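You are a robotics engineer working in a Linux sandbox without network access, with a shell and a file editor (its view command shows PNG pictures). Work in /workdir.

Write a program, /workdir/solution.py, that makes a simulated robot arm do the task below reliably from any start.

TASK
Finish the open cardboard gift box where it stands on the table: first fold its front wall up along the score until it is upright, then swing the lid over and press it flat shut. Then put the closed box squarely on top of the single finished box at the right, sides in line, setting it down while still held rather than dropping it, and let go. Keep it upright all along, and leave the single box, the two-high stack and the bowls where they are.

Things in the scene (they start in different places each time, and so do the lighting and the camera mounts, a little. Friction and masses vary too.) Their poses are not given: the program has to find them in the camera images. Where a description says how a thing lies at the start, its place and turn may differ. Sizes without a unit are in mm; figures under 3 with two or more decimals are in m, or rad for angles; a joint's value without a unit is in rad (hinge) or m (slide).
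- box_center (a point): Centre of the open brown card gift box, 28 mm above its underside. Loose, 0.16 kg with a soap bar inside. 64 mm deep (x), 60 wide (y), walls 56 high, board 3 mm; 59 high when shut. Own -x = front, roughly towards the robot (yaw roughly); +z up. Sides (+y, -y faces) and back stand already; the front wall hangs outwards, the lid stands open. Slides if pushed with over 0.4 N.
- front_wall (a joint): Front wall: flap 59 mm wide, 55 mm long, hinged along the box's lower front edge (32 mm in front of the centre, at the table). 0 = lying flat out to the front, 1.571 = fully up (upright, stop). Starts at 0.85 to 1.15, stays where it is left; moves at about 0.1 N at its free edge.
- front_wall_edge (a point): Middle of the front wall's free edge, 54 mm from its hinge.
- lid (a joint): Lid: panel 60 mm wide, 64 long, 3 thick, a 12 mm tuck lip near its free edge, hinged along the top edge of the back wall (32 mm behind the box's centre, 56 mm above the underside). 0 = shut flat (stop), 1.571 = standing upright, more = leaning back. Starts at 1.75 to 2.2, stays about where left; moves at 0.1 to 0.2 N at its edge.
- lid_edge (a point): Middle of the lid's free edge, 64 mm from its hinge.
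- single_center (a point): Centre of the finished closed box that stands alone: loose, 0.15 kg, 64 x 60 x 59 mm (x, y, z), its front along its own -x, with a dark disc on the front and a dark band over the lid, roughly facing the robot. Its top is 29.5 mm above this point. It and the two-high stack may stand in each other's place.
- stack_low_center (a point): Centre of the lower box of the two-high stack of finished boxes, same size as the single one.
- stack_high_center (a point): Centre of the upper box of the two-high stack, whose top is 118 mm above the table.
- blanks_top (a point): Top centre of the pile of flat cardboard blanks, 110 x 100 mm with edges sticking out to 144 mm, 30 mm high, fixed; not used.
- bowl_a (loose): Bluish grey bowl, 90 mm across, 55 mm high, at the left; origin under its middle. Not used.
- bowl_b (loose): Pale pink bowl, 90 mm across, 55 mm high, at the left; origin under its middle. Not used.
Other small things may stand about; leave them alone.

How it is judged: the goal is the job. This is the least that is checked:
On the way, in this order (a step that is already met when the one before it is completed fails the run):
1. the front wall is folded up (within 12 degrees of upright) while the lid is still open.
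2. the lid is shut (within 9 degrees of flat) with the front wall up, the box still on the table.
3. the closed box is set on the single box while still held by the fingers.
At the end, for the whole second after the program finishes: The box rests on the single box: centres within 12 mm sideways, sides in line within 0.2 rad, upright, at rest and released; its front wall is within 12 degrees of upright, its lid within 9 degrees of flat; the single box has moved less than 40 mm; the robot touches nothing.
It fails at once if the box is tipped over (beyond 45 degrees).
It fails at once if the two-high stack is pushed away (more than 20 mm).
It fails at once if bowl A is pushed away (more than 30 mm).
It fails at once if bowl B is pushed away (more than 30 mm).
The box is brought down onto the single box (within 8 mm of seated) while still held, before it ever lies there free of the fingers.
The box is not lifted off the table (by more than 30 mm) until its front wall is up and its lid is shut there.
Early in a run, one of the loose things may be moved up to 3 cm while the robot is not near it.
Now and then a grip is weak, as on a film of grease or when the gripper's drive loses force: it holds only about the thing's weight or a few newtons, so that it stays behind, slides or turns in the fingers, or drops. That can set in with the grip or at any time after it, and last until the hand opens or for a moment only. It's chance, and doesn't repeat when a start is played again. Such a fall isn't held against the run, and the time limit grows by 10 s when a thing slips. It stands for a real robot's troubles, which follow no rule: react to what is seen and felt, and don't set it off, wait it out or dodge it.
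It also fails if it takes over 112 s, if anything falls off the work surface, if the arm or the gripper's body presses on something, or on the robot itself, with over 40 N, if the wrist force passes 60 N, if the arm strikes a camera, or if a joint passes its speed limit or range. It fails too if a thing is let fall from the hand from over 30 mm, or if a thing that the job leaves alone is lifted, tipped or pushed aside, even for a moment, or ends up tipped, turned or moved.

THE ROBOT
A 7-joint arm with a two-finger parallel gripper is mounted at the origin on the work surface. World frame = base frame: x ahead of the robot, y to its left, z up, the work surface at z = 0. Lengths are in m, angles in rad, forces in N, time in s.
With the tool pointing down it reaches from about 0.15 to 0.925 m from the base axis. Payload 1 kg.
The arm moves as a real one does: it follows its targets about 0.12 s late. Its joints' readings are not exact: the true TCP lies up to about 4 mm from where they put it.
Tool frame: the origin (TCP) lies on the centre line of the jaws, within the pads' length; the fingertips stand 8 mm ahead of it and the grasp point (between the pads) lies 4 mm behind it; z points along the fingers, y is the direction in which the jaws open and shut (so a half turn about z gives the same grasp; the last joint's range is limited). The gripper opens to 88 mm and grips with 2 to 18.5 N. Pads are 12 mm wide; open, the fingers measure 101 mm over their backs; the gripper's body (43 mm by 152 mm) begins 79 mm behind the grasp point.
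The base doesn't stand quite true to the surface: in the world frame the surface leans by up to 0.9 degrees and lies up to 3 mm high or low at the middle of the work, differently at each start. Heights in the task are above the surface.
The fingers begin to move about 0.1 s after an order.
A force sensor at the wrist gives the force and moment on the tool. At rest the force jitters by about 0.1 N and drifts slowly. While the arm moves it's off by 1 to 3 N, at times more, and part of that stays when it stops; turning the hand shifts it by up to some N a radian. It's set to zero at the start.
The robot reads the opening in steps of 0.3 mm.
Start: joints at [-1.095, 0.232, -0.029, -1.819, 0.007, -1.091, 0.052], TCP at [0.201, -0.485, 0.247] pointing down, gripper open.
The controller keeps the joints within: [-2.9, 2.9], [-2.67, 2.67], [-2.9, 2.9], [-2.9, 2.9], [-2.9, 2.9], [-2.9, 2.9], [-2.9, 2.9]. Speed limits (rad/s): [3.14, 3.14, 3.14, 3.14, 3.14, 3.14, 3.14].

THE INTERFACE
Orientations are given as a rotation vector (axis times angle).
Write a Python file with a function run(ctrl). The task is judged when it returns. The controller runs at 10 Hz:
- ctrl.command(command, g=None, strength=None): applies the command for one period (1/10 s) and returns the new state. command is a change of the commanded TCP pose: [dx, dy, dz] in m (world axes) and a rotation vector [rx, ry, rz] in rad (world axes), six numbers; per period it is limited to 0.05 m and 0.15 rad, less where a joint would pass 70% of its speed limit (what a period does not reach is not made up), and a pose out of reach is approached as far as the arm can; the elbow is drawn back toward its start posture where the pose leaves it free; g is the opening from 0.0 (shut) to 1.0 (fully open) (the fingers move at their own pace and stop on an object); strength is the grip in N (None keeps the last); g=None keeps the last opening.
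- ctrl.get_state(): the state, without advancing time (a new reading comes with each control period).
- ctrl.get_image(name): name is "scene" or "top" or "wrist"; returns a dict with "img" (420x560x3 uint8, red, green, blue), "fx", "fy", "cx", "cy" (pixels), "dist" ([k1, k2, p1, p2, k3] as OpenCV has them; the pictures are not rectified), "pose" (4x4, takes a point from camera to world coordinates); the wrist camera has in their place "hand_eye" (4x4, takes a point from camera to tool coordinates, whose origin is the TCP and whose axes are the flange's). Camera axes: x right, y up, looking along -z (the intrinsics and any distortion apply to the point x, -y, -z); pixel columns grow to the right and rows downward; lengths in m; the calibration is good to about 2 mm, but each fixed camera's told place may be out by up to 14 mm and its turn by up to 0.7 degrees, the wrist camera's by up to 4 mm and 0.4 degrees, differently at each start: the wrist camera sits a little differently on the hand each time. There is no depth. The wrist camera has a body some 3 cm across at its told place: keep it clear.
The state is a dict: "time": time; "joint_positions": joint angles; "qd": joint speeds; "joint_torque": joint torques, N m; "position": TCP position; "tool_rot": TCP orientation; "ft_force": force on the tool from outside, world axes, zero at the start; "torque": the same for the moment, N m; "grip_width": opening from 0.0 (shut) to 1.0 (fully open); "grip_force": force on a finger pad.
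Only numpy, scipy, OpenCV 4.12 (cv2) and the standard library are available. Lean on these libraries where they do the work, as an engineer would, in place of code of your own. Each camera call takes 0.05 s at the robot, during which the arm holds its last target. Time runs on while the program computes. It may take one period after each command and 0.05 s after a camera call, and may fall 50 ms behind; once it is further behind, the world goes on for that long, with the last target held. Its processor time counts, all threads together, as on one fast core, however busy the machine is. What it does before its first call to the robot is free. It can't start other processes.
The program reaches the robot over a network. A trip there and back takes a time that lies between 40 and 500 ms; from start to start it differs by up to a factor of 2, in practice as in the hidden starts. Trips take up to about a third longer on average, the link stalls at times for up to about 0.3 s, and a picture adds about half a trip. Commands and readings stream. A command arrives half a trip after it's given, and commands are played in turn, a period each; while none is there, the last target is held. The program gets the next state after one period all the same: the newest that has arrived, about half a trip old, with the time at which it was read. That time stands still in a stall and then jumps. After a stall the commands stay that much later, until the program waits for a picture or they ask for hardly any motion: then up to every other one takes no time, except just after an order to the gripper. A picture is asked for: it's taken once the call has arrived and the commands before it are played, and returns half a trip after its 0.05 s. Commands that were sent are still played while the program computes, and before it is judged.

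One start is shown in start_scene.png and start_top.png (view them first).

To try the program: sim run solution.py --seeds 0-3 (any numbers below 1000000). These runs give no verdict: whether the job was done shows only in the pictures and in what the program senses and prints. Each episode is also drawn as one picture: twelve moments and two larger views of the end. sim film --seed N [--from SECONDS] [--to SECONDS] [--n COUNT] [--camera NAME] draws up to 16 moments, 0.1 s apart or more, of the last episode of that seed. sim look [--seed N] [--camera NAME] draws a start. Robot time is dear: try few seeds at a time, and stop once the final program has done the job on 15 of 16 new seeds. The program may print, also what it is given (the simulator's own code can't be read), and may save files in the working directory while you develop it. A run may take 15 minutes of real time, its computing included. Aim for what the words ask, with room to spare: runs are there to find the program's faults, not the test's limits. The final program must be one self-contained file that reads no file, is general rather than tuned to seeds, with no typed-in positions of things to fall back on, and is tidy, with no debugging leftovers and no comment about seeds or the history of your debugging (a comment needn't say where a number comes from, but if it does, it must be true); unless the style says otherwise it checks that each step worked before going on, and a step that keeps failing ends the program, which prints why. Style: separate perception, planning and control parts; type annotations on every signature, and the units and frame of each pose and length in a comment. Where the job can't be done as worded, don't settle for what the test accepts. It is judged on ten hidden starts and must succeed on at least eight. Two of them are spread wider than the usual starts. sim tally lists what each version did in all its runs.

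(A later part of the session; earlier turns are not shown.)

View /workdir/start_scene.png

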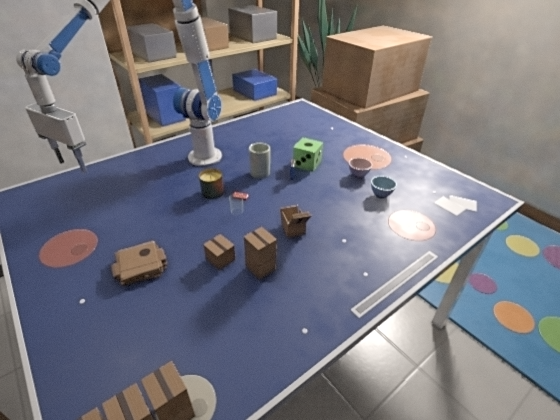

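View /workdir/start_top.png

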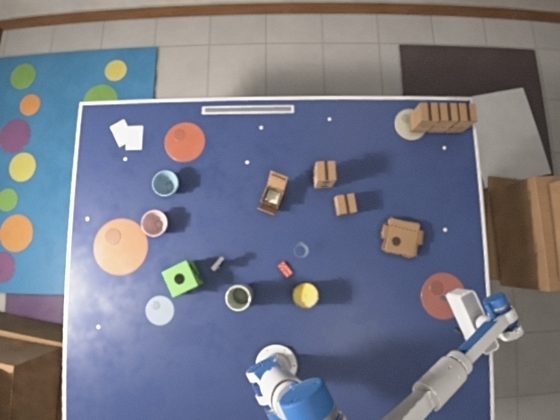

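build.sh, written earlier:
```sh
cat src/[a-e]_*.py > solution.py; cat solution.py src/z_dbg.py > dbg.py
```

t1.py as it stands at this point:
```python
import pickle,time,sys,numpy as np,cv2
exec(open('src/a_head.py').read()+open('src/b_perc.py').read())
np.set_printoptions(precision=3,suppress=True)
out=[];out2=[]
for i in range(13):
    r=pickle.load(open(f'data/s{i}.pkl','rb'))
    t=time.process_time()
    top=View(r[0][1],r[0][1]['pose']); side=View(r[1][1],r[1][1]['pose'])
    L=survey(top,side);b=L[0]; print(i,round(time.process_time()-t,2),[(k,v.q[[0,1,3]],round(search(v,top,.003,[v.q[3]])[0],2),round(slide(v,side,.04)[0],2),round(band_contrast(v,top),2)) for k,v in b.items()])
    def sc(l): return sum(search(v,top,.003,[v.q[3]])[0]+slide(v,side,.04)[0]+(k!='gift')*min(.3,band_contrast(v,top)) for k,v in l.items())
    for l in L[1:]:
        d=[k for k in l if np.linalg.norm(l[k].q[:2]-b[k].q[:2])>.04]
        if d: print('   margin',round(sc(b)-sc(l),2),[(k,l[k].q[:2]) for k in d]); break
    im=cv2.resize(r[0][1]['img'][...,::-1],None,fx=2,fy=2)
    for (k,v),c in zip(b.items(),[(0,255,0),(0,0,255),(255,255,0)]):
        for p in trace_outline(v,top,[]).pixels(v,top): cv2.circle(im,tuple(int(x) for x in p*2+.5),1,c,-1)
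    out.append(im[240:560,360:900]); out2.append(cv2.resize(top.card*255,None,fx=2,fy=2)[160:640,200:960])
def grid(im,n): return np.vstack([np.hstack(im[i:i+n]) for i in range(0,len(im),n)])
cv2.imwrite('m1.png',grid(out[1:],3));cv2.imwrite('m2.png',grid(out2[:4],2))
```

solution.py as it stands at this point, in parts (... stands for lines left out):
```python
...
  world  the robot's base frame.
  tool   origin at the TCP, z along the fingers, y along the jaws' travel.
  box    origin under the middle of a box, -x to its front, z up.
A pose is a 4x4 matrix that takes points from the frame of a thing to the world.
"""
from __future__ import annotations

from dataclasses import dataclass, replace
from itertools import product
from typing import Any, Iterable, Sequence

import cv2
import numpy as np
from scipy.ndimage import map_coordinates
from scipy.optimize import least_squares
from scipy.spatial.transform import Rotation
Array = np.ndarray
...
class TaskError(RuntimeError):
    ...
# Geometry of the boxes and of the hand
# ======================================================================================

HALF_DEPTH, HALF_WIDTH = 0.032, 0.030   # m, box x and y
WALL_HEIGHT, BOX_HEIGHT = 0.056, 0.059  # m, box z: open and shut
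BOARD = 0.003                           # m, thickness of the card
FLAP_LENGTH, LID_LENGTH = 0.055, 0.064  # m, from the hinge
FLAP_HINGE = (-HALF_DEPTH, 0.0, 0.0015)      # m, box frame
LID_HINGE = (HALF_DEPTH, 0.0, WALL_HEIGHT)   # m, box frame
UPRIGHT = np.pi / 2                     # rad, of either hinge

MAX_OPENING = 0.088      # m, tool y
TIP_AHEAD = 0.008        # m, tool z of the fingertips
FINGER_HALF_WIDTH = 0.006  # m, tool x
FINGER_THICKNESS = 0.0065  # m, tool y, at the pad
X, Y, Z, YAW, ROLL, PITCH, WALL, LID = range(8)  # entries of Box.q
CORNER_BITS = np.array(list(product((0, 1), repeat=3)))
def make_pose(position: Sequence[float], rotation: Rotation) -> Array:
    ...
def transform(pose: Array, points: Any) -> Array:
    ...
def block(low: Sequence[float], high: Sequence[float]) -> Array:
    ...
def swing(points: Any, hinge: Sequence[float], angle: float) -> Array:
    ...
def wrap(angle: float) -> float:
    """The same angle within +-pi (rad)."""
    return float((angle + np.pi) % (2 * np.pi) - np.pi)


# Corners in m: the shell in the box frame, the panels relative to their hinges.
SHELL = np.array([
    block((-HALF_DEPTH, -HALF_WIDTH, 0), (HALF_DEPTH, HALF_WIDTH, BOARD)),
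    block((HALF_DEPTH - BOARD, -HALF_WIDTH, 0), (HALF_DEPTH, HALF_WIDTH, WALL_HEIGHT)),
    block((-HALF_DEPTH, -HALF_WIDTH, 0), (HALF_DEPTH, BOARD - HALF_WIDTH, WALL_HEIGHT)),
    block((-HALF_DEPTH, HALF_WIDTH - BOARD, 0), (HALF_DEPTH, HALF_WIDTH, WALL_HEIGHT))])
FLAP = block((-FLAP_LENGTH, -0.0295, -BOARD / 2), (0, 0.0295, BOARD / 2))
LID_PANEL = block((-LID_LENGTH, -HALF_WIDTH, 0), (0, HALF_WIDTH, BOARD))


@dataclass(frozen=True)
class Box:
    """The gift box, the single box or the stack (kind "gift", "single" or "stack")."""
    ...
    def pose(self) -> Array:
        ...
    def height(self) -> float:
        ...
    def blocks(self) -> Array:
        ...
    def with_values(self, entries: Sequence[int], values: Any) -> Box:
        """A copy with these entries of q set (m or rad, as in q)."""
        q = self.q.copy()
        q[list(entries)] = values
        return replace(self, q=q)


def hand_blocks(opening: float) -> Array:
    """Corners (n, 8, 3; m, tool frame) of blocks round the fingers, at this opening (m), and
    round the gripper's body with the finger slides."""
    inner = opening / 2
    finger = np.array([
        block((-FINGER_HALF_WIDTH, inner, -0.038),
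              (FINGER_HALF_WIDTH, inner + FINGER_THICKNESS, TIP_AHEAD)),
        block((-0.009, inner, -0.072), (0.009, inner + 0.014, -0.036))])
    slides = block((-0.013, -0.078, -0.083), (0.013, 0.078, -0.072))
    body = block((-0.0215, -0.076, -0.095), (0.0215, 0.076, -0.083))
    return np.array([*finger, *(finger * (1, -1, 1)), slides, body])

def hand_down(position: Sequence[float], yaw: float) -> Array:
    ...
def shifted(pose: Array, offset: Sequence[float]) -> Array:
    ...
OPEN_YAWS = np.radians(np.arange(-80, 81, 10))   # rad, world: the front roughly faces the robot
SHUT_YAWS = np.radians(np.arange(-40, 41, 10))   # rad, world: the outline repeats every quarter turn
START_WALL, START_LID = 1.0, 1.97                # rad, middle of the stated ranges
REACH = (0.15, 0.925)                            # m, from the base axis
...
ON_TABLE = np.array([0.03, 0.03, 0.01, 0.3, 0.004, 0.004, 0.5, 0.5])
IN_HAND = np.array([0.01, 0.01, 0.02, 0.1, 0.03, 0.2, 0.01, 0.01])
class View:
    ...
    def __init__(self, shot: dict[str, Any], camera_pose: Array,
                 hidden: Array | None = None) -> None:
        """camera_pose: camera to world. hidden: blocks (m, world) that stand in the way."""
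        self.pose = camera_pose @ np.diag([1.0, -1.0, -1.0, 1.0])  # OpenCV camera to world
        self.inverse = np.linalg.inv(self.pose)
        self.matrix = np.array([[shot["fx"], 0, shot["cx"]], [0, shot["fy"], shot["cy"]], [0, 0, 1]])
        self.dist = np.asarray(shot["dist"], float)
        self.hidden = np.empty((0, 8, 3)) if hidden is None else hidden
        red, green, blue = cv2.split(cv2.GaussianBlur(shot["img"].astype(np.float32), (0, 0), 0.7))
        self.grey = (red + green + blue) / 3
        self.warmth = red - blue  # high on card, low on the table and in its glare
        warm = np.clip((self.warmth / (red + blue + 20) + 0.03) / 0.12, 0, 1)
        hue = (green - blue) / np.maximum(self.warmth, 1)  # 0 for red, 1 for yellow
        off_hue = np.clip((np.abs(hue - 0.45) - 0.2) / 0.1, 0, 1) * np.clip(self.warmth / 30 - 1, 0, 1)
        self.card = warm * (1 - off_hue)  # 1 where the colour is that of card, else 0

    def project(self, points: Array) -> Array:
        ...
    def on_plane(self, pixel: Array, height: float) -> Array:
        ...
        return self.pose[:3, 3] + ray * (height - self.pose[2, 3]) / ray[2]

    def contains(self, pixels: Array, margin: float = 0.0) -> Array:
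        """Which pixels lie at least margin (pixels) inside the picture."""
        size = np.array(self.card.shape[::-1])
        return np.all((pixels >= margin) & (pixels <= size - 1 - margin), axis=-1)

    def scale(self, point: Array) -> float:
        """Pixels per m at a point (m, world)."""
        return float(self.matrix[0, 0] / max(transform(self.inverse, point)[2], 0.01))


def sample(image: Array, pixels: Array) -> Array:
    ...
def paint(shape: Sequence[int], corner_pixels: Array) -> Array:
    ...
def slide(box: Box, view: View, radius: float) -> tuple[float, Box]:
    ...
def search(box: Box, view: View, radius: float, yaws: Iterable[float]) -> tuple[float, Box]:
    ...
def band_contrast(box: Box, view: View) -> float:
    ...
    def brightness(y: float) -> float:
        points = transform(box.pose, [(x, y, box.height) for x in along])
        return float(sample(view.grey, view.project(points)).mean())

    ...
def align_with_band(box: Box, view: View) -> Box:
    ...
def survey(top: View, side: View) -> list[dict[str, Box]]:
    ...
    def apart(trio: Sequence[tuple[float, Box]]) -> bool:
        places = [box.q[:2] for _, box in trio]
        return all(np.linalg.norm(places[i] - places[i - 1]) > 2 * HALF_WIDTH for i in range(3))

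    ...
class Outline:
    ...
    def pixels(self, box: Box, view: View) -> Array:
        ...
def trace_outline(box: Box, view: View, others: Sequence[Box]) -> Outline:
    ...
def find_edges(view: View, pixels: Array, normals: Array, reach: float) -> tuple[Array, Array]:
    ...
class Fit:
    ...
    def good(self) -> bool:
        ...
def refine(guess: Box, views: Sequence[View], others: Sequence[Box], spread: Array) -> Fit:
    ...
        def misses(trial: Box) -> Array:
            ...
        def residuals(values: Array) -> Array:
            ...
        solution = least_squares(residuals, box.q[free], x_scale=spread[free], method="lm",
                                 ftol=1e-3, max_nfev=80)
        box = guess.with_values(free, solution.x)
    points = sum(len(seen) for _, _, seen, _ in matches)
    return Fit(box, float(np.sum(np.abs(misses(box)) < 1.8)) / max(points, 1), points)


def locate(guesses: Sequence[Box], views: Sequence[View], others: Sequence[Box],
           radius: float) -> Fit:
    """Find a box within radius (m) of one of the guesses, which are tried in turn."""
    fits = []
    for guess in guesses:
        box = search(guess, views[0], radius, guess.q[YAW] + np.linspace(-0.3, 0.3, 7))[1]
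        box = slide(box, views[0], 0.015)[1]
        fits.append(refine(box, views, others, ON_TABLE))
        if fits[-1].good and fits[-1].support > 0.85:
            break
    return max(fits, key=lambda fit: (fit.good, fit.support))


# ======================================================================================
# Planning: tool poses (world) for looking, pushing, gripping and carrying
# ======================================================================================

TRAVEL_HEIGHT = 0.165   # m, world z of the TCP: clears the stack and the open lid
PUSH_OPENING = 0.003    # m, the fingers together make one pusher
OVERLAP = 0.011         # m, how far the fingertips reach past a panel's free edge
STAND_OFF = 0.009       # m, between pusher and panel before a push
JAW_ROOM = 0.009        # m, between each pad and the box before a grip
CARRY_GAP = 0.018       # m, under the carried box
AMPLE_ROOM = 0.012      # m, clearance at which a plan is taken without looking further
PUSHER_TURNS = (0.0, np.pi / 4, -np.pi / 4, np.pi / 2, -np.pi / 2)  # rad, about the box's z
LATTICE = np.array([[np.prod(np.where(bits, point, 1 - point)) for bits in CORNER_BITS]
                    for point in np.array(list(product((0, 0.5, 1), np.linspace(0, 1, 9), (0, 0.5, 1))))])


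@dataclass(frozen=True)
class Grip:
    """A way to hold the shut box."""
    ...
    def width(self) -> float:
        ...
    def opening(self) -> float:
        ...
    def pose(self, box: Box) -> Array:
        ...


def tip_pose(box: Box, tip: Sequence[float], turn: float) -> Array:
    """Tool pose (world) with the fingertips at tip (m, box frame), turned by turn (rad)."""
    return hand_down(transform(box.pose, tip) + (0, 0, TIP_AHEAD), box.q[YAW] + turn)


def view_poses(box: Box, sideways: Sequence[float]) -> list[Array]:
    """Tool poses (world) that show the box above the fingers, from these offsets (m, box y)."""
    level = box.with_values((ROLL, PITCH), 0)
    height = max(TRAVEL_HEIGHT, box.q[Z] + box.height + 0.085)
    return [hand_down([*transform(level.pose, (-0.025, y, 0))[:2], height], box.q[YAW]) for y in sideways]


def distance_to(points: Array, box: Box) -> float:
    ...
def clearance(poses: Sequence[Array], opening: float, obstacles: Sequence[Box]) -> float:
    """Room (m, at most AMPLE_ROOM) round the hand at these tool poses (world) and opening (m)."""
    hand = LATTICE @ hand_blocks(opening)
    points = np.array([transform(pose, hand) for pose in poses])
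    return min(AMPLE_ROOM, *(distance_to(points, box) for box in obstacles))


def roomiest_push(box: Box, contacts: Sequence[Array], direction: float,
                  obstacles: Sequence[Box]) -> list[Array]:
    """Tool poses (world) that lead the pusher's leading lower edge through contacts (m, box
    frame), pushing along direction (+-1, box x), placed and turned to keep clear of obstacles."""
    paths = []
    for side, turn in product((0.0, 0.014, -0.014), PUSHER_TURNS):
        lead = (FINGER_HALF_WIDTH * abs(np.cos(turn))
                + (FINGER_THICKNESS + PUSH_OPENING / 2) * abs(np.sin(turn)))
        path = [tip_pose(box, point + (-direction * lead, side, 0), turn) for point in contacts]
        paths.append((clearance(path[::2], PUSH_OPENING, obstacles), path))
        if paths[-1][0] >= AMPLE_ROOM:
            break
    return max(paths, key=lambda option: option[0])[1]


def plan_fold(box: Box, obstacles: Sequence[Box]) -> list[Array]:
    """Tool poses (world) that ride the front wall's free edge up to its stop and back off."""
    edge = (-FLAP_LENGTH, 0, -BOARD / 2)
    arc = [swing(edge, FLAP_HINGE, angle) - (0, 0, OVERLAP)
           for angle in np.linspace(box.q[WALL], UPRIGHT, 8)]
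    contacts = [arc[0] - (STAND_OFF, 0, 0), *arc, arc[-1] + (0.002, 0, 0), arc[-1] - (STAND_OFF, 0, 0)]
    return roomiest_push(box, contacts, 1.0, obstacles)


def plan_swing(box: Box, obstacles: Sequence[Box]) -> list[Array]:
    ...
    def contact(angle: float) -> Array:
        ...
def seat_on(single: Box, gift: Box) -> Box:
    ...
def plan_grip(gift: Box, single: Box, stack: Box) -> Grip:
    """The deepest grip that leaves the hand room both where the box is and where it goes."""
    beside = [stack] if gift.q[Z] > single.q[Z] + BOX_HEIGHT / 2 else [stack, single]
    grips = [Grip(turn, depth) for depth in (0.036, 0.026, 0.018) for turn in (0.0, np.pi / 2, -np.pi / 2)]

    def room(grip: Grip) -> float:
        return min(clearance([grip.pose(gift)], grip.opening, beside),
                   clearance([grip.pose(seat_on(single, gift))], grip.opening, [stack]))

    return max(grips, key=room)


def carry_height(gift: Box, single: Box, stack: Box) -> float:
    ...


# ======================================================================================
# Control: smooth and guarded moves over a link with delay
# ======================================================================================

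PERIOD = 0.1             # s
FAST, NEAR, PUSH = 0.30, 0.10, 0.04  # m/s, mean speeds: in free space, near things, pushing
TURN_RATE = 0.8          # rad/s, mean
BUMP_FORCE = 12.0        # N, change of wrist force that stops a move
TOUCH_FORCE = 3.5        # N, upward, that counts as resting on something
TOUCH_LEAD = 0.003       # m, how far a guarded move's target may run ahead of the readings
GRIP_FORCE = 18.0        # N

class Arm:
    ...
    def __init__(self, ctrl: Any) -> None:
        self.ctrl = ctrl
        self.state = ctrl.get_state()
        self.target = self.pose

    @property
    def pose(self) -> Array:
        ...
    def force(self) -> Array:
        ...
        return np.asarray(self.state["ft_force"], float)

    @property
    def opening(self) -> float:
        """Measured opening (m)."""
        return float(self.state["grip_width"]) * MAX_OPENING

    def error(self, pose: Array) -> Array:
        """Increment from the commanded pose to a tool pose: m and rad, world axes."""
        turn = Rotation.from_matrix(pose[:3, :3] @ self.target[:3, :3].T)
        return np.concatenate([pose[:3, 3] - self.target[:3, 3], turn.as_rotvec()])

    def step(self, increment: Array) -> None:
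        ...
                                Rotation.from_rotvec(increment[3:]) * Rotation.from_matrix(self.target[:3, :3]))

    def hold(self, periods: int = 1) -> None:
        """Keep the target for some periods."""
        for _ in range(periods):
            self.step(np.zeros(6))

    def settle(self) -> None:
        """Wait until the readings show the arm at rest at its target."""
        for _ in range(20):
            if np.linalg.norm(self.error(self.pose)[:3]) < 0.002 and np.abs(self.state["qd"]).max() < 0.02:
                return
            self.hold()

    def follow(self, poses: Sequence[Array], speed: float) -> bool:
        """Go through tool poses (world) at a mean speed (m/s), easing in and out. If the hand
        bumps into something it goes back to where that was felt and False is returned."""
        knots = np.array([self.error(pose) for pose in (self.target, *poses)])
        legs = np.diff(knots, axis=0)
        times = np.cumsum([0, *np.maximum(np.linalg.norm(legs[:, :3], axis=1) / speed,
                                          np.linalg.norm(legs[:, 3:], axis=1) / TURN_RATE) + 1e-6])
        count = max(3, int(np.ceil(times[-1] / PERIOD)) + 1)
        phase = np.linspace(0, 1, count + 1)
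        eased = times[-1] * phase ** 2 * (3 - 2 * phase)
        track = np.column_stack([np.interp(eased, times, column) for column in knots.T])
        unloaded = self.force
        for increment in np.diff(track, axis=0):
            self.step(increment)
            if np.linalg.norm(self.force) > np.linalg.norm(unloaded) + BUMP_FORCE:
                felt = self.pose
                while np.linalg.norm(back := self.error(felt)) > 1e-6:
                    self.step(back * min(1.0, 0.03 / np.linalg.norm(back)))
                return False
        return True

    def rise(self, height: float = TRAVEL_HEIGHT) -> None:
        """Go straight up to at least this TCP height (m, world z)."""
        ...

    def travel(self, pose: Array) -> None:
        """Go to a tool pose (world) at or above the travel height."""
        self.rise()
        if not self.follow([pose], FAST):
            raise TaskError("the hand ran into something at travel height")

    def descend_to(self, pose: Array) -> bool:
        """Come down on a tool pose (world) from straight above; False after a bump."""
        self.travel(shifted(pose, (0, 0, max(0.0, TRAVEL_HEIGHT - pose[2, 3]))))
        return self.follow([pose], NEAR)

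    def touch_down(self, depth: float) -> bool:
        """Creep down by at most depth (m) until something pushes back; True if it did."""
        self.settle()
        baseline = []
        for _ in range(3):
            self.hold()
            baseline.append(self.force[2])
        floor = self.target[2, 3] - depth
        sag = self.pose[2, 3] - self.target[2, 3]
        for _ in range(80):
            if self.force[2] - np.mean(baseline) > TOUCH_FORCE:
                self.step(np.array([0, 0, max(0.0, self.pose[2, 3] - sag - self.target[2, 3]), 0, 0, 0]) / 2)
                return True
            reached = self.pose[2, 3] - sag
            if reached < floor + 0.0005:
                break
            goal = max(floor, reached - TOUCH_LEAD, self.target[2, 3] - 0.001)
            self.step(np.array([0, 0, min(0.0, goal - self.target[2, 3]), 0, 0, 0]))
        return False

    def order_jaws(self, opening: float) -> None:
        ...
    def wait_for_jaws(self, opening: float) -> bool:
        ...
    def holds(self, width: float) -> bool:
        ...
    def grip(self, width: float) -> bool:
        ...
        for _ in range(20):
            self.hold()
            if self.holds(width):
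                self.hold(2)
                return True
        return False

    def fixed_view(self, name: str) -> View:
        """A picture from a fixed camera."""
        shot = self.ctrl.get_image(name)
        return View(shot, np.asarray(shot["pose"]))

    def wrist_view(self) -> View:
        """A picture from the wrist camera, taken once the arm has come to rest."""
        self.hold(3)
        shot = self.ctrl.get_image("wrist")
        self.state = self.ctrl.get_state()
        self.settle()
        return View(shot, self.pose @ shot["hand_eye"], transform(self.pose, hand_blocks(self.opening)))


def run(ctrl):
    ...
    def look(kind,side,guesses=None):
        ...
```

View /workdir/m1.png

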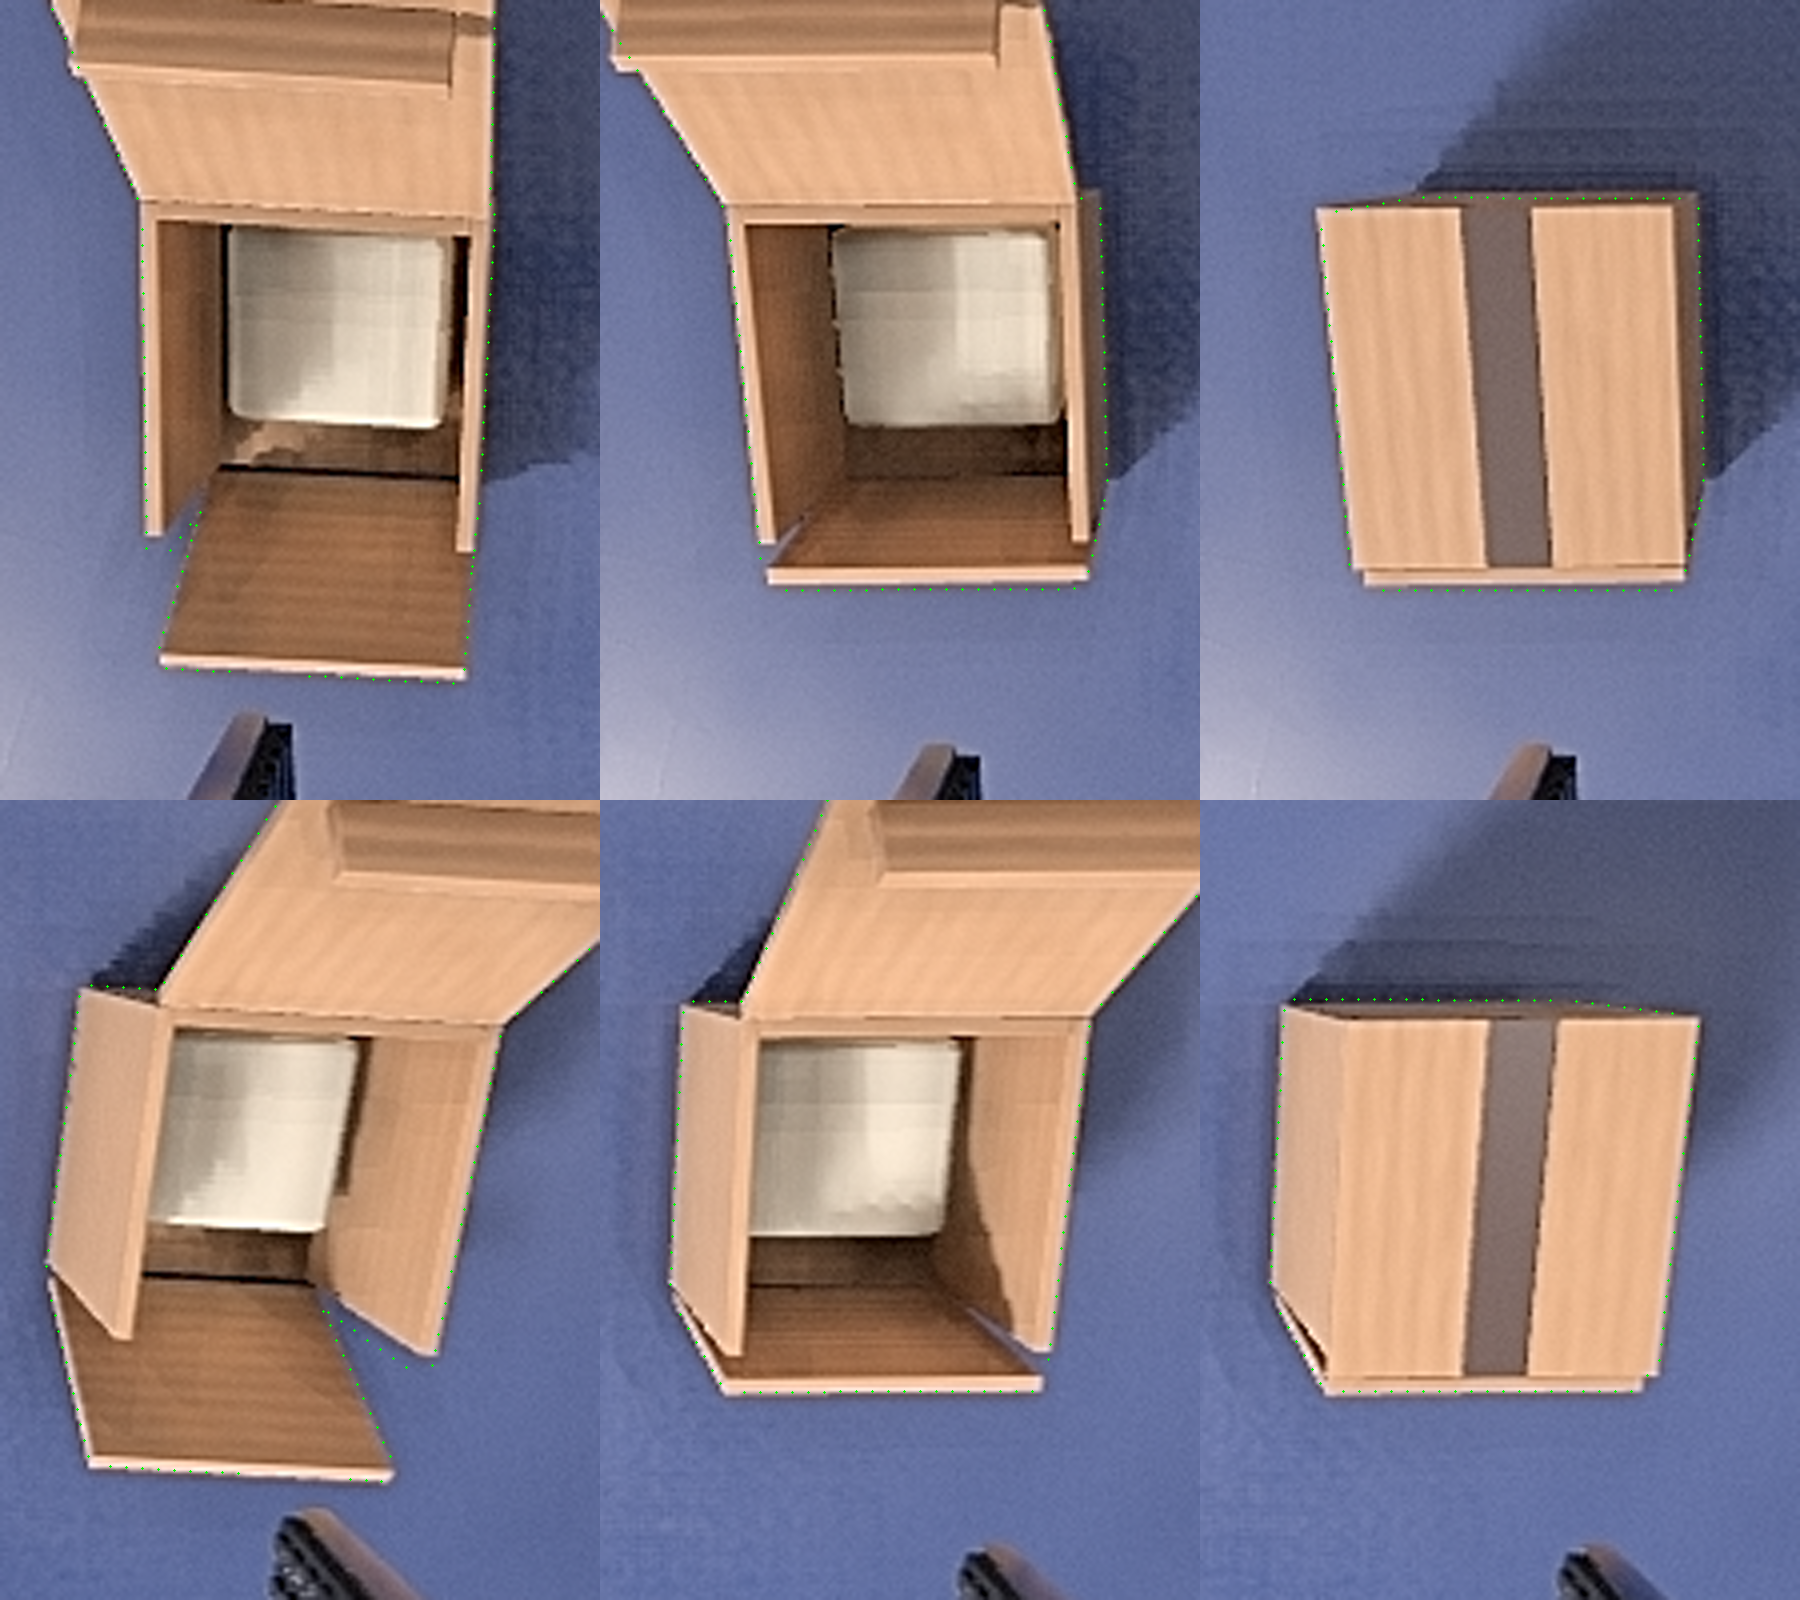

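```bash
cd /workdir; python3 - <<'E'
def sub(f,*pairs):
    s=open(f).read()
    for a,b in pairs:
        assert s.count(a)==1,(f,a,s.count(a)); s=s.replace(a,b)
    open(f,'w').write(s)
def cut(f,a,b,new):
    s=open(f).read(); i=s.index(a); j=s.index(b,i) if b else len(s); open(f,'w').write(s[:i]+new+s[j:])
sub('src/a_head.py',
 ("(-HALF_DEPTH, 0.0, 0.0015)      #","(-HALF_DEPTH, 0.0, 0.0)         #"),
 ("block((-HALF_DEPTH, -HALF_WIDTH, 0), (HALF_DEPTH, HALF_WIDTH, BOARD))","block((BOARD - HALF_DEPTH, -HALF_WIDTH, 0), (HALF_DEPTH, HALF_WIDTH, BOARD))"),
 ("block((-HALF_DEPTH, -HALF_WIDTH, 0), (HALF_DEPTH, BOARD - HALF","block((BOARD - HALF_DEPTH, -HALF_WIDTH, 0), (HALF_DEPTH, BOARD - HALF"),
 ("block((-HALF_DEPTH, HALF_WIDTH - BOARD, 0)","block((BOARD - HALF_DEPTH, HALF_WIDTH - BOARD, 0)"),
 ("-0.0295, -BOARD / 2), (0, 0.0295, BOARD / 2))","-0.0295, 0), (0, 0.0295, BOARD))"),
 ("from dataclasses import","from copy import copy\nfrom dataclasses import"),
 ('''        return replace(self, q=q)
''','''        return replace(self, q=q)

    def moved_by(self, motion: Array) -> Box:
        """A copy carried along by a rigid motion (4x4, world to world)."""
        pose = motion @ self.pose
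        return self.with_values(range(WALL), [*pose[:3, 3], *Rotation.from_matrix(pose[:3, :3]).as_euler("ZXY")])

    def offset_from(self, other: Box) -> float:
        """Sideways distance (m) between the two boxes' origins."""
        return float(np.linalg.norm(self.q[:2] - other.q[:2]))

    def rests_on(self, other: Box) -> bool:
        """Whether it stands on or hangs over the other box."""
        return self.offset_from(other) < 2 * HALF_WIDTH and self.q[Z] > other.q[Z] + other.height / 2
'''))
sub('src/b_perc.py',
 ("self.grey = (red + green + blue) / 3","self.red = red"),
 ("sample(view.grey,","sample(view.red,"),
 ('''        places = [box.q[:2] for _, box in trio]
        return all(np.linalg.norm(places[i] - places[i - 1]) > 2 * HALF_WIDTH for i in range(3))''',
  '''        return all(trio[i][1].offset_from(trio[i - 1][1]) > 2 * HALF_WIDTH for i in range(3))'''),
 ('''    def scale(self, point''','''    def without(self, boxes: Sequence[Box]) -> View:
        """The same view with these boxes wiped from the card mask."""
        view = copy(self)
        for box in boxes:
            view.card = view.card * (1 - paint(self.card.shape, self.project(box.blocks())))
        return view

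    def scale(self, point'''))
cut('src/b_perc.py','def locate',None,'''def locate(guesses: Sequence[Box], views: Sequence[View], others: Sequence[Box],
           radius: float) -> Fit:
    """Find a standing box within radius (m) of one of the guesses, which are tried in turn."""
    fits = []
    for guess in guesses:
        view = views[0].without([other for other in others
                                 if not (guess.rests_on(other) or other.rests_on(guess))])
        box = search(guess, view, radius, guess.q[YAW] + np.linspace(-0.3, 0.3, 7))[1]
        fit = refine(slide(box, view, 0.015)[1], views, others, ON_TABLE)
        at_height = abs(fit.box.q[Z] - guess.q[Z]) < 0.02
        fits.append(fit if at_height else Fit(guess, 0.0, 0))
        if fits[-1].good and fits[-1].support > 0.8:
            break
    return max(fits, key=lambda fit: (fit.good, fit.support))


def locate_in_hand(expected: Box, view: View, others: Sequence[Box]) -> Fit:
    """Find the held box, which may have slid down between the pads."""
    fits = []
    for drop in (0.0, 0.012, 0.024):  # m
        fits.append(refine(expected.with_values([Z], expected.q[Z] - drop), [view], others, IN_HAND))
        if fits[-1].support > 0.8:
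            break
    return max(fits, key=lambda fit: fit.support)


''')
sub('src/c_plan.py',
 ("edge = (-FLAP_LENGTH, 0, -BOARD / 2)","edge = (-FLAP_LENGTH, 0, 0)"),
 ("arc[-1] + (0.002, 0, 0)","arc[-1] + (OVERTRAVEL, 0, 0)"),
 ("JAW_ROOM = ","OVERTRAVEL = 0.0035     # m, past the front wall's stop, to cover the error in its place\nJAW_ROOM = "),
 ("PUSHER_TURNS = (0.0, np.pi / 4, -np.pi / 4, np.pi / 2, -np.pi / 2)  # rad, about the box's z\n","# Blends of a block's corners that spread points through it.\n"),
 ("product((0.0, 0.014, -0.014), PUSHER_TURNS)","product((0.0, 0.014, -0.014), (0.0, np.pi / 4, -np.pi / 4, quarter_turn(box)))"),
 ("def view_poses",'''def quarter_turn(box: Box) -> float:
    """Of the two quarter turns of the hand over the box (rad), the one that winds the wrist less."""
    return -float(np.copysign(np.pi / 2, wrap(box.q[YAW] - np.arctan2(box.q[Y], box.q[X]))))


def view_poses'''),
 ("[stack] if gift.q[Z] > single.q[Z] + BOX_HEIGHT / 2 else [stack, single]","[box for box in (single, stack) if not gift.rests_on(box)]"),
 ("(0.0, np.pi / 2, -np.pi / 2)]","(0.0, quarter_turn(single))]"),
 ("min(AMPLE_ROOM, *(distance_to(points, box) for box in obstacles))","min([AMPLE_ROOM, *(distance_to(points, box) for box in obstacles)])"))
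f='src/d_ctrl.py'
sub(f,("FAST, NEAR, PUSH = 0.30, 0.10, 0.04  # m/s, mean speeds: in free space, near things, pushing",
 "FAST, CARRY = 0.30, 0.20  # m/s, mean speeds: in free space, with the box\nNEAR, PUSH = 0.10, 0.04   # m/s, mean speeds: near things, pushing a panel"),
 ("        self.target = self.pose\n","        self.target = self.pose\n        self.load_width = 0.0  # m, of what is gripped; 0 when nothing is\n"),
 ('''    def error(self''','''    @property
    def lost_load(self) -> bool:
        """Whether the fingers have closed on the place of what they gripped."""
        return self.opening < self.load_width - 0.008

    def error(self'''),
 ('''settle(self) -> None:
        """Wait until the readings show the arm at rest at its target."""''','''settle(self) -> bool:
        """Wait until the readings show the arm at rest at its target; False if they never do."""'''),
 ('''                return
            self.hold()
''','''                return True
            self.hold()
        return False
'''),
 ('''easing in and out. If the hand
        bumps into something it goes back to where that was felt and False is returned."""''','''easing in and out. On a bump,
        or if the load is lost, go back to where that was felt and return False."""'''),
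 ("            if np.linalg.norm(self.force) >","            if self.lost_load or np.linalg.norm(self.force) >"),
 ('''        self.settle()
        return View(''','''        if not self.settle():
            self.target = self.pose
        return View('''))
cut(f,'    def descend_to','    def fixed_view','''    def descend_to(self, pose: Array, opening: float) -> bool:
        """Come straight down on a tool pose (world) with this opening (m); False after a bump."""
        self.rise()
        self.order_jaws(opening)
        self.travel(shifted(pose, (0, 0, max(0.06, TRAVEL_HEIGHT - pose[2, 3]))))
        self.wait_for_jaws(opening)
        return self.follow([pose], NEAR)

    def touch_down(self, depth: float) -> bool:
        """Creep down by at most depth (m) until something pushes back; True if it did. The
        target never leads the readings by much, which bounds the force whatever the delay."""
        self.settle()
        unloaded = []
        for _ in range(3):
            self.hold()
            unloaded.append(self.force[2])
        floor = self.target[2, 3] - depth
        sag = self.pose[2, 3] - self.target[2, 3]
        pressed = 0
        for _ in range(20 + round(depth / 0.0002)):
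            reached = self.pose[2, 3] - sag
            pressed = pressed + 1 if self.force[2] - np.mean(unloaded) > TOUCH_FORCE else 0
            if pressed == 3:
                self.step(np.array([0, 0, max(0.0, reached - self.target[2, 3]) / 2, 0, 0, 0]))
                return True
            if reached < floor + 0.0005 and not pressed:
                break
            goal = self.target[2, 3] if pressed else max(floor, reached - TOUCH_LEAD)
            self.step(np.array([0, 0, np.clip(goal - self.target[2, 3], -0.001, 0.0), 0, 0, 0]))
        return False

    def order_jaws(self, opening: float) -> None:
        """Start the fingers toward an opening (m)."""
        self.load_width = 0.0
        self.state = self.ctrl.command(np.zeros(6), g=opening / MAX_OPENING, strength=GRIP_FORCE)

    def wait_for_jaws(self, opening: float) -> None:
        """Wait until the fingers stand at an opening (m)."""
        for _ in range(40):
            if abs(self.opening - opening) < 0.003:
                return
            self.hold()
        raise TaskError(f"the fingers do not reach an opening of {1000 * opening:.0f} mm")

    def holds(self, width: float) -> bool:
        """Whether the fingers press firmly on something of this width (m)."""
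        return abs(self.opening - width) < 0.005 and self.state["grip_force"] > GRIP_FORCE / 2

    def grip(self, width: float) -> bool:
        """Shut the fingers on something of this width (m); False if no firm grip comes of it."""
        self.order_jaws(0.0)
        for _ in range(20):
            self.hold()
            if self.holds(width):
                self.load_width = width
                return True
        return False

    def release(self, opening: float) -> None:
        """Open the fingers to an opening (m) and wait for them."""
        self.order_jaws(opening)
        self.wait_for_jaws(opening)

''')
E
cat > src/e_task.py <<'E'
# ======================================================================================
# The job: look, act, and look again to check
# ======================================================================================

ATTEMPTS = 4
WALL_SLACK, LID_SLACK = np.radians(6), np.radians(5)  # rad, left to the stop when done
SEAT_SLACK, YAW_SLACK = 0.006, 0.1                    # m and rad, on the single box
SLIP_SHIFT = 0.005    # m, movement of the box in the hand that counts as a slip
TEST_LIFT = 0.018     # m, lift at which the grip is checked
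LAST_RETRY = 88.0     # s, after which there is no time to set the box down anew
BOTH_SIDES = (-0.07, 0.07)  # m, box y of the two wrist views


class Job:
    """The steps of the job, and what is known of the boxes (world frame)."""

    def __init__(self, arm: Arm) -> None:
        self.arm = arm
        self.boxes: dict[str, Box] = {}

    def others(self, *kinds: str) -> list[Box]:
        """The known boxes other than these."""
        return [box for kind, box in self.boxes.items() if kind not in kinds]

    def measure(self, guesses: Sequence[Box], sideways: Sequence[float] = BOTH_SIDES,
                radius: float = 0.06) -> bool:
        """Look at a box from these offsets (m, box y) and record it if it is found within
        radius (m) of a guess. A look that fails is repeated once from elsewhere."""
        arm, kind = self.arm, guesses[0].kind
        arm.rise()
        arm.order_jaws(MAX_OPENING)
        for offsets in (sideways, (0.05, -0.05)):
            views = []
            for pose in sorted(view_poses(guesses[0], offsets), key=lambda p: np.linalg.norm(arm.error(p)[:3])):
                arm.travel(pose)
                views.append(arm.wrist_view())
            fit = locate(guesses, views, self.others(kind), radius)
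            if fit.good:
                self.boxes[kind] = fit.box
                self.update_neighbours(fit.box, views)
                return True
        return False

    def update_neighbours(self, centre: Box, views: Sequence[View]) -> None:
        """Record it if a finished box close to this one is seen to have moved."""
        for box in self.others("gift", centre.kind):
            showing = [view for view in views if view.contains(view.project(box.q[:3]), 40)]
            if showing and box.offset_from(centre) < 0.2:
                fit = refine(box, showing, self.others(box.kind), ON_TABLE)
                if not fit.good and not centre.rests_on(box):
                    fit = locate([box], showing, self.others(box.kind), 0.04)
                if fit.good and fit.box.offset_from(box) > 0.005:
                    self.boxes[box.kind] = fit.box

    def measure_gift(self, panels: Iterable[tuple[float, float]]) -> Box:
        """Measure the gift box, trying these angles (rad) of front wall and lid in turn."""
        if not self.measure([self.boxes["gift"].with_values((WALL, LID), pair) for pair in panels]):
            raise TaskError("the wrist camera does not find the gift box where it was left")
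        return self.boxes["gift"]

    def find_boxes(self) -> None:
        """Survey the table, and confirm each of the three boxes from close by."""
        for _ in range(2):
            layouts = survey(self.arm.fixed_view("top"), self.arm.fixed_view("scene"))
            for _ in range(2):
                if not layouts:
                    break
                self.boxes = {}
                for kind, sideways in (("stack", (0.0,)), ("single", (0.0,)), ("gift", BOTH_SIDES)):
                    rough = layouts[0][kind]
                    if not self.measure([rough], sideways):
                        layouts = [layout for layout in layouts if layout[kind].offset_from(rough) > 0.04]
                        break
                else:
                    return
            self.arm.travel(self.arm.home)
        raise TaskError("the open box, the single box and the stack were not all found")

    def close_box(self) -> None:
        """Fold the front wall up, then shut the lid, until both are seen to be done."""
        for _ in range(2 * ATTEMPTS):
            wall, lid = self.boxes["gift"].q[WALL:]
            if wall < UPRIGHT - WALL_SLACK:
                self.push(plan_fold(self.boxes["gift"], self.others("gift")))
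                self.measure_gift([(UPRIGHT - 0.04, lid), (wall, lid)])
            elif lid > LID_SLACK:
                if self.push(plan_swing(self.boxes["gift"], self.others("gift"))):
                    self.arm.touch_down(0.016)
                self.measure_gift((UPRIGHT - 0.04, angle) for angle in (0.03, lid, 0.5, 1.0, 1.5))
            else:
                return
        wall, lid = np.degrees(self.boxes["gift"].q[WALL:])
        raise TaskError(f"the box will not close: front wall at {wall:.0f}, lid at {lid:.0f} degrees")

    def push(self, path: Sequence[Array]) -> bool:
        """Lead the shut fingers along tool poses (world); False after a bump."""
        return self.arm.descend_to(path[0], PUSH_OPENING) and self.arm.follow(path[1:], PUSH)

    def check_load(self, grip: Grip, expected: Box) -> tuple[Box, bool, View]:
        """Look at the held box. Returns where it is, whether that is as expected, and the view."""
        view = self.arm.wrist_view()
        fit = locate_in_hand(expected, view, self.others("gift"))
        if fit.support < 0.6:
            return expected, False, view
        shift = np.linalg.norm(fit.box.blocks() - expected.blocks(), axis=-1).mean()
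        return fit.box, shift < SLIP_SHIFT, view

    def set_down(self, grip: Grip, held: Box, steady: bool, level: float) -> None:
        """Lower the held box until it rests on a surface at this height (m, world z), let go."""
        gap = held.blocks()[..., 2].min() - level
        doubt = 0.007 if steady else 0.018  # m, the last stretch, which is felt for
        if gap > doubt:
            self.arm.follow([shifted(self.arm.target, (0, 0, doubt - gap))], NEAR)
        if not self.arm.lost_load:
            self.arm.touch_down(np.clip(gap, 0.0, doubt) + 0.006)
        self.arm.release(grip.opening)
        self.boxes["gift"] = held.with_values((Z, ROLL, PITCH), (level, 0, 0))

    def pick_up(self, grip: Grip) -> Box | None:
        """Grip the box and lift it a little. Returns it as held, or None if it is back down."""
        arm, gift = self.arm, self.boxes["gift"]
        if not arm.descend_to(grip.pose(gift), grip.opening):
            return None
        if not arm.grip(grip.width):
            print("no firm grip on the box")
            arm.release(grip.opening)
            return None
        arm.follow([shifted(arm.target, (0, 0, TEST_LIFT))], NEAR)
        held, steady, _ = self.check_load(grip, gift.with_values([Z], gift.q[Z] + TEST_LIFT))
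        if steady and arm.holds(grip.width):
            return held
        print("the grip is not sound: setting the box back down")
        self.set_down(grip, held, steady, gift.q[Z])
        return None

    def carry(self, held: Box, stops: Sequence[Box]) -> Box | None:
        """Take the held box through the places and yaws of stops. Returns it as it then
        hangs, or None if the move was cut short."""
        for stop in stops:
            turn = Rotation.from_euler("Z", wrap(stop.q[YAW] - held.q[YAW]))
            motion = make_pose(stop.q[:3] - turn.apply(held.q[:3]), turn)
            if not self.arm.follow([motion @ self.arm.target], CARRY):
                return None
            held = held.moved_by(motion)
        return held

    def carry_over_single(self, held: Box) -> Box | None:
        """Bring the held box over the single box; returns as carry() does."""
        single, stack = self.boxes["single"], self.boxes["stack"]
        height = carry_height(held, single, stack)
        return self.carry(held, [box.with_values([Z], height) for box in (held, seat_on(single, held))])

    def single_in_place(self, held: Box, view: View) -> bool:
        """Whether the strip of the single box that shows beyond the held box is where it should be."""
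        single = self.boxes["single"]
        fit = refine(single, [view], [held, self.boxes["stack"]], ON_TABLE / 10)
        return fit.support > 0.4 and fit.box.offset_from(single) < SEAT_SLACK

    def find_single_again(self, held: Box) -> Box | None:
        """Draw the held box aside, measure the single box, and come back over it."""
        stack = self.boxes["stack"]
        raised = held.with_values([Z], stack.q[Z] + stack.height + CARRY_GAP)
        aside = raised.with_values((X, Y), held.q[:2] - 0.07 * self.arm.target[:2, 0])
        if (held := self.carry(held, [raised, aside])) is None:
            return None
        fit = locate([self.boxes["single"]], [self.arm.wrist_view()], [held, stack], 0.05)
        if fit.good:
            self.boxes["single"] = fit.box
        return self.carry(held, [seat_on(self.boxes["single"], held).with_values([Z], raised.q[Z])])

    def transfer(self) -> None:
        """One try at moving the box onto the single box, ending with the box measured again."""
        arm = self.arm
        grip = plan_grip(self.boxes["gift"], self.boxes["single"], self.boxes["stack"])
        if (held := self.pick_up(grip)) is not None:
            held = self.carry_over_single(held)
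            if held is not None:
                seen, steady, view = self.check_load(grip, held)
                held = held if steady else seen
                if not arm.lost_load and not self.single_in_place(held, view):
                    print("the single box is not where it was: looking again")
                    held = self.find_single_again(held)
            if held is not None and not steady and not arm.lost_load:
                print("the box has moved in the fingers")
                held = self.carry(held, [seat_on(self.boxes["single"], held).with_values([Z], held.q[Z])])
            if arm.lost_load:
                self.find_dropped(grip)
                return
            if held is None:
                raise TaskError("the carried box ran into something")
            self.set_down(grip, held, steady, self.boxes["single"].q[Z] + BOX_HEIGHT)
        self.find_released()

    def find_dropped(self, grip: Grip) -> None:
        """Take the box to be below the hand, and look for it."""
        print("the box has fallen from the fingers")
        x, y, _ = self.arm.target[:3, 3]
        yaw = wrap(np.arctan2(self.arm.target[1, 0], self.arm.target[0, 0]) - grip.turn)
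        self.boxes["gift"] = self.boxes["gift"].with_values((X, Y, YAW, ROLL, PITCH), (x, y, yaw, 0, 0))
        self.arm.order_jaws(grip.opening)
        self.arm.rise(self.arm.target[2, 3] + 0.04)
        self.find_released()

    def find_released(self) -> None:
        """Measure the box near where it left the hand, on whatever it may have come to rest."""
        gift, table = self.boxes["gift"], self.boxes["single"].q[Z]
        levels = [box.q[Z] + box.height for box in self.others("gift") if gift.offset_from(box) < 0.05]
        guesses = [gift.with_values((Z, WALL, LID), (level, UPRIGHT - 0.04, lid))
                   for lid in (0.03, 0.5) for level in (*levels, table, table + BLANKS_HEIGHT)]
        if not self.measure(guesses, radius=0.08):
            raise TaskError("the box is not to be seen standing near where it left the hand")

    def seated(self) -> bool:
        """Whether the gift box stands squarely on the single box."""
        gift, single = self.boxes["gift"], self.boxes["single"]
        return (gift.rests_on(single) and gift.offset_from(single) < SEAT_SLACK
                and abs(wrap(gift.q[YAW] - single.q[YAW])) < YAW_SLACK)

    def stack_box(self) -> None:
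        """Set the shut box on the single box, trying again until it is seen to sit squarely."""
        if not self.measure([self.boxes["single"]]):
            raise TaskError("the wrist camera does not find the single box")
        for _ in range(ATTEMPTS):
            self.transfer()
            self.close_box()
            if self.seated():
                return
        raise TaskError("the box could not be set squarely on the single box")


def run(ctrl: Any) -> None:
    """Do the job; if a step keeps failing, print why and stop."""
    job = Job(Arm(ctrl))
    try:
        job.find_boxes()
        job.close_box()
        job.stack_box()
    except TaskError as error:
        print(f"stopped: {error}")
    else:
        print("done: the shut box stands on the single box")
E
sed -i 's/^UPRIGHT = /BLANKS_HEIGHT = 0.030                   # m, of the pile of flat blanks\nUPRIGHT = /' src/a_head.py
sed -i '0,/        self.target = self.pose$/s//        self.home = self.target = self.pose/' src/d_ctrl.py
sh build.sh
cat > t3.py <<'E'
import pickle,sys
exec(open('solution.py').read())
np.set_printoptions(precision=4,suppress=True,linewidth=200)
R=pickle.load(open('data/r_92737125.pkl','rb'))
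F=R['fits']; g=Box('gift',F[5][3]); s=Box('single',F[4][3]); k=Box('stack',F[0][3])
for f in F[2:]:
    print(refine(Box(f[1],f[3]),[View(*R['shots'][i]) for i in f[4]],[Box(*o) for o in f[5]],ON_TABLE))
g=g.with_values([WALL,LID],[1.5,0])
for i,e in ((12,g.with_values([Z],g.q[Z]+.02)),(13,seat_on(s,g).with_values([Z],.0789))):
    v=View(*R['shots'][i]); print(i,e.q)
    for d in ([0]*8,[0,0,.01,0,0,0,0,0],[0,0,.022,0,0,0,0,0],[0,0,0,0,0,.15,0,0],[0,0,0,0,0,-.15,0,0],[.006,0,0,0,0,0,0,0]):
        f=locate_in_hand(Box('gift',e.q+d),v,[s,k]); print('  ',f.box.q-e.q,f.support,f.points)
for d in ((0,0),(.01,0),(-.01,0),(0,.01),(0,-.02),(.02,0),(-.03,0)):
    ss=s.with_values([X,Y],s.q[:2]+d); f=refine(ss,[v],[e,k],ON_TABLE/10); print(d,f.box.q-s.q,f.support,f.points,f.box.offset_from(ss))
E
python3 t3.py
```

```text
Fit(box=Box(kind='gift', q=array([ 0.5949, -0.0108,  0.0042, -0.5844,  0.0152,  0.0049,  1.1098,  2.1644])), support=0.8855421686746988, points=332)
Fit(box=Box(kind='gift', q=array([ 0.5952, -0.0102,  0.003 , -0.5864,  0.0156,  0.0071,  1.4819,  2.162 ])), support=0.8517350157728707, points=317)
Fit(box=Box(kind='single', q=array([ 0.6243, -0.2134,  0.0019,  0.2662,  0.0097,  0.0011,  1.    ,  1.97  ])), support=1.0, points=178)
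Fit(box=Box(kind='gift', q=array([ 0.5955, -0.0097,  0.0026, -0.5895,  0.0148,  0.002 ,  1.4805,  0.0276])), support=0.984313725490196, points=255)
Fit(box=Box(kind='gift', q=array([ 0.6244, -0.2152,  0.0611,  0.2615,  0.0017, -0.0009,  1.497 ,  0.0059])), support=0.9921259842519685, points=127)
12 [ 0.5955 -0.0098  0.0227 -0.59    0.0148  0.0033  1.5     0.    ]
   [-0.0005 -0.002   0.0006  0.0104 -0.0024  0.0019  0.     -0.0001] 0.9925925925925926 135
   [-0.0005 -0.002   0.0006  0.0104 -0.0024  0.0018  0.     -0.0002] 0.9925925925925926 135
   [-0.0005 -0.002   0.0006  0.0104 -0.0025  0.0019  0.     -0.0002] 0.9925925925925926 135
   [-0.0005 -0.002   0.0006  0.0105 -0.0024  0.0018  0.     -0.0002] 0.9925925925925926 135
   [-0.0005 -0.002   0.0006  0.0104 -0.0023  0.0019  0.     -0.0002] 0.9925925925925926 135
   [-0.0005 -0.002   0.0006  0.0104 -0.0024  0.002   0.     -0.    ] 0.9925925925925926 135
13 [ 0.6245 -0.2139  0.0789  0.2661  0.      0.      1.5     0.    ]
   [ 0.0008 -0.0011  0.0012  0.0077  0.0139  0.0076  0.      0.0025] 0.8873239436619719 71
   [ 0.0008 -0.0011  0.0012  0.0077  0.014   0.0075  0.      0.0025] 0.8873239436619719 71
   [ 0.0008 -0.0011  0.0012  0.0077  0.014   0.0075  0.      0.0025] 0.8873239436619719 71
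   [ 0.0008 -0.0011  0.0012  0.0075  0.0137  0.0078  0.      0.0029] 0.8873239436619719 71
   [ 0.0008 -0.0011  0.0012  0.0078  0.0142  0.0073  0.      0.0025] 0.8873239436619719 71
   [ 0.0008 -0.0011  0.0013  0.0049  0.0123  0.0087  0.      0.0056] 0.8666666666666667 75
(0, 0) [-0.0003 -0.0002 -0.0002  0.0063  0.     -0.      0.      0.    ] 1.0 31 0.00035156442460916994
(0.01, 0) [-0.0003 -0.0001 -0.0001  0.0032  0.     -0.      0.      0.    ] 1.0 31 0.01025696942989951
(-0.01, 0) [-0.0004 -0.0002 -0.0003  0.0042  0.     -0.      0.      0.    ] 1.0 31 0.009644734809203597
(0, 0.01) [-0.0003 -0.     -0.      0.0018  0.     -0.      0.      0.    ] 1.0 31 0.010045591635622773
(0, -0.02) [-0.0003 -0.0004 -0.0004  0.0064 -0.     -0.      0.      0.    ] 1.0 31 0.019625621324217597
(0.02, 0) [ 0.0191  0.0034 -0.0002 -0.0036 -0.      0.      0.      0.    ] 0.06382978723404255 47 0.0035709290904597122
(-0.03, 0) [-0.03  0.    0.    0.    0.    0.    0.    0.  ] 0.0 0 0.0
```

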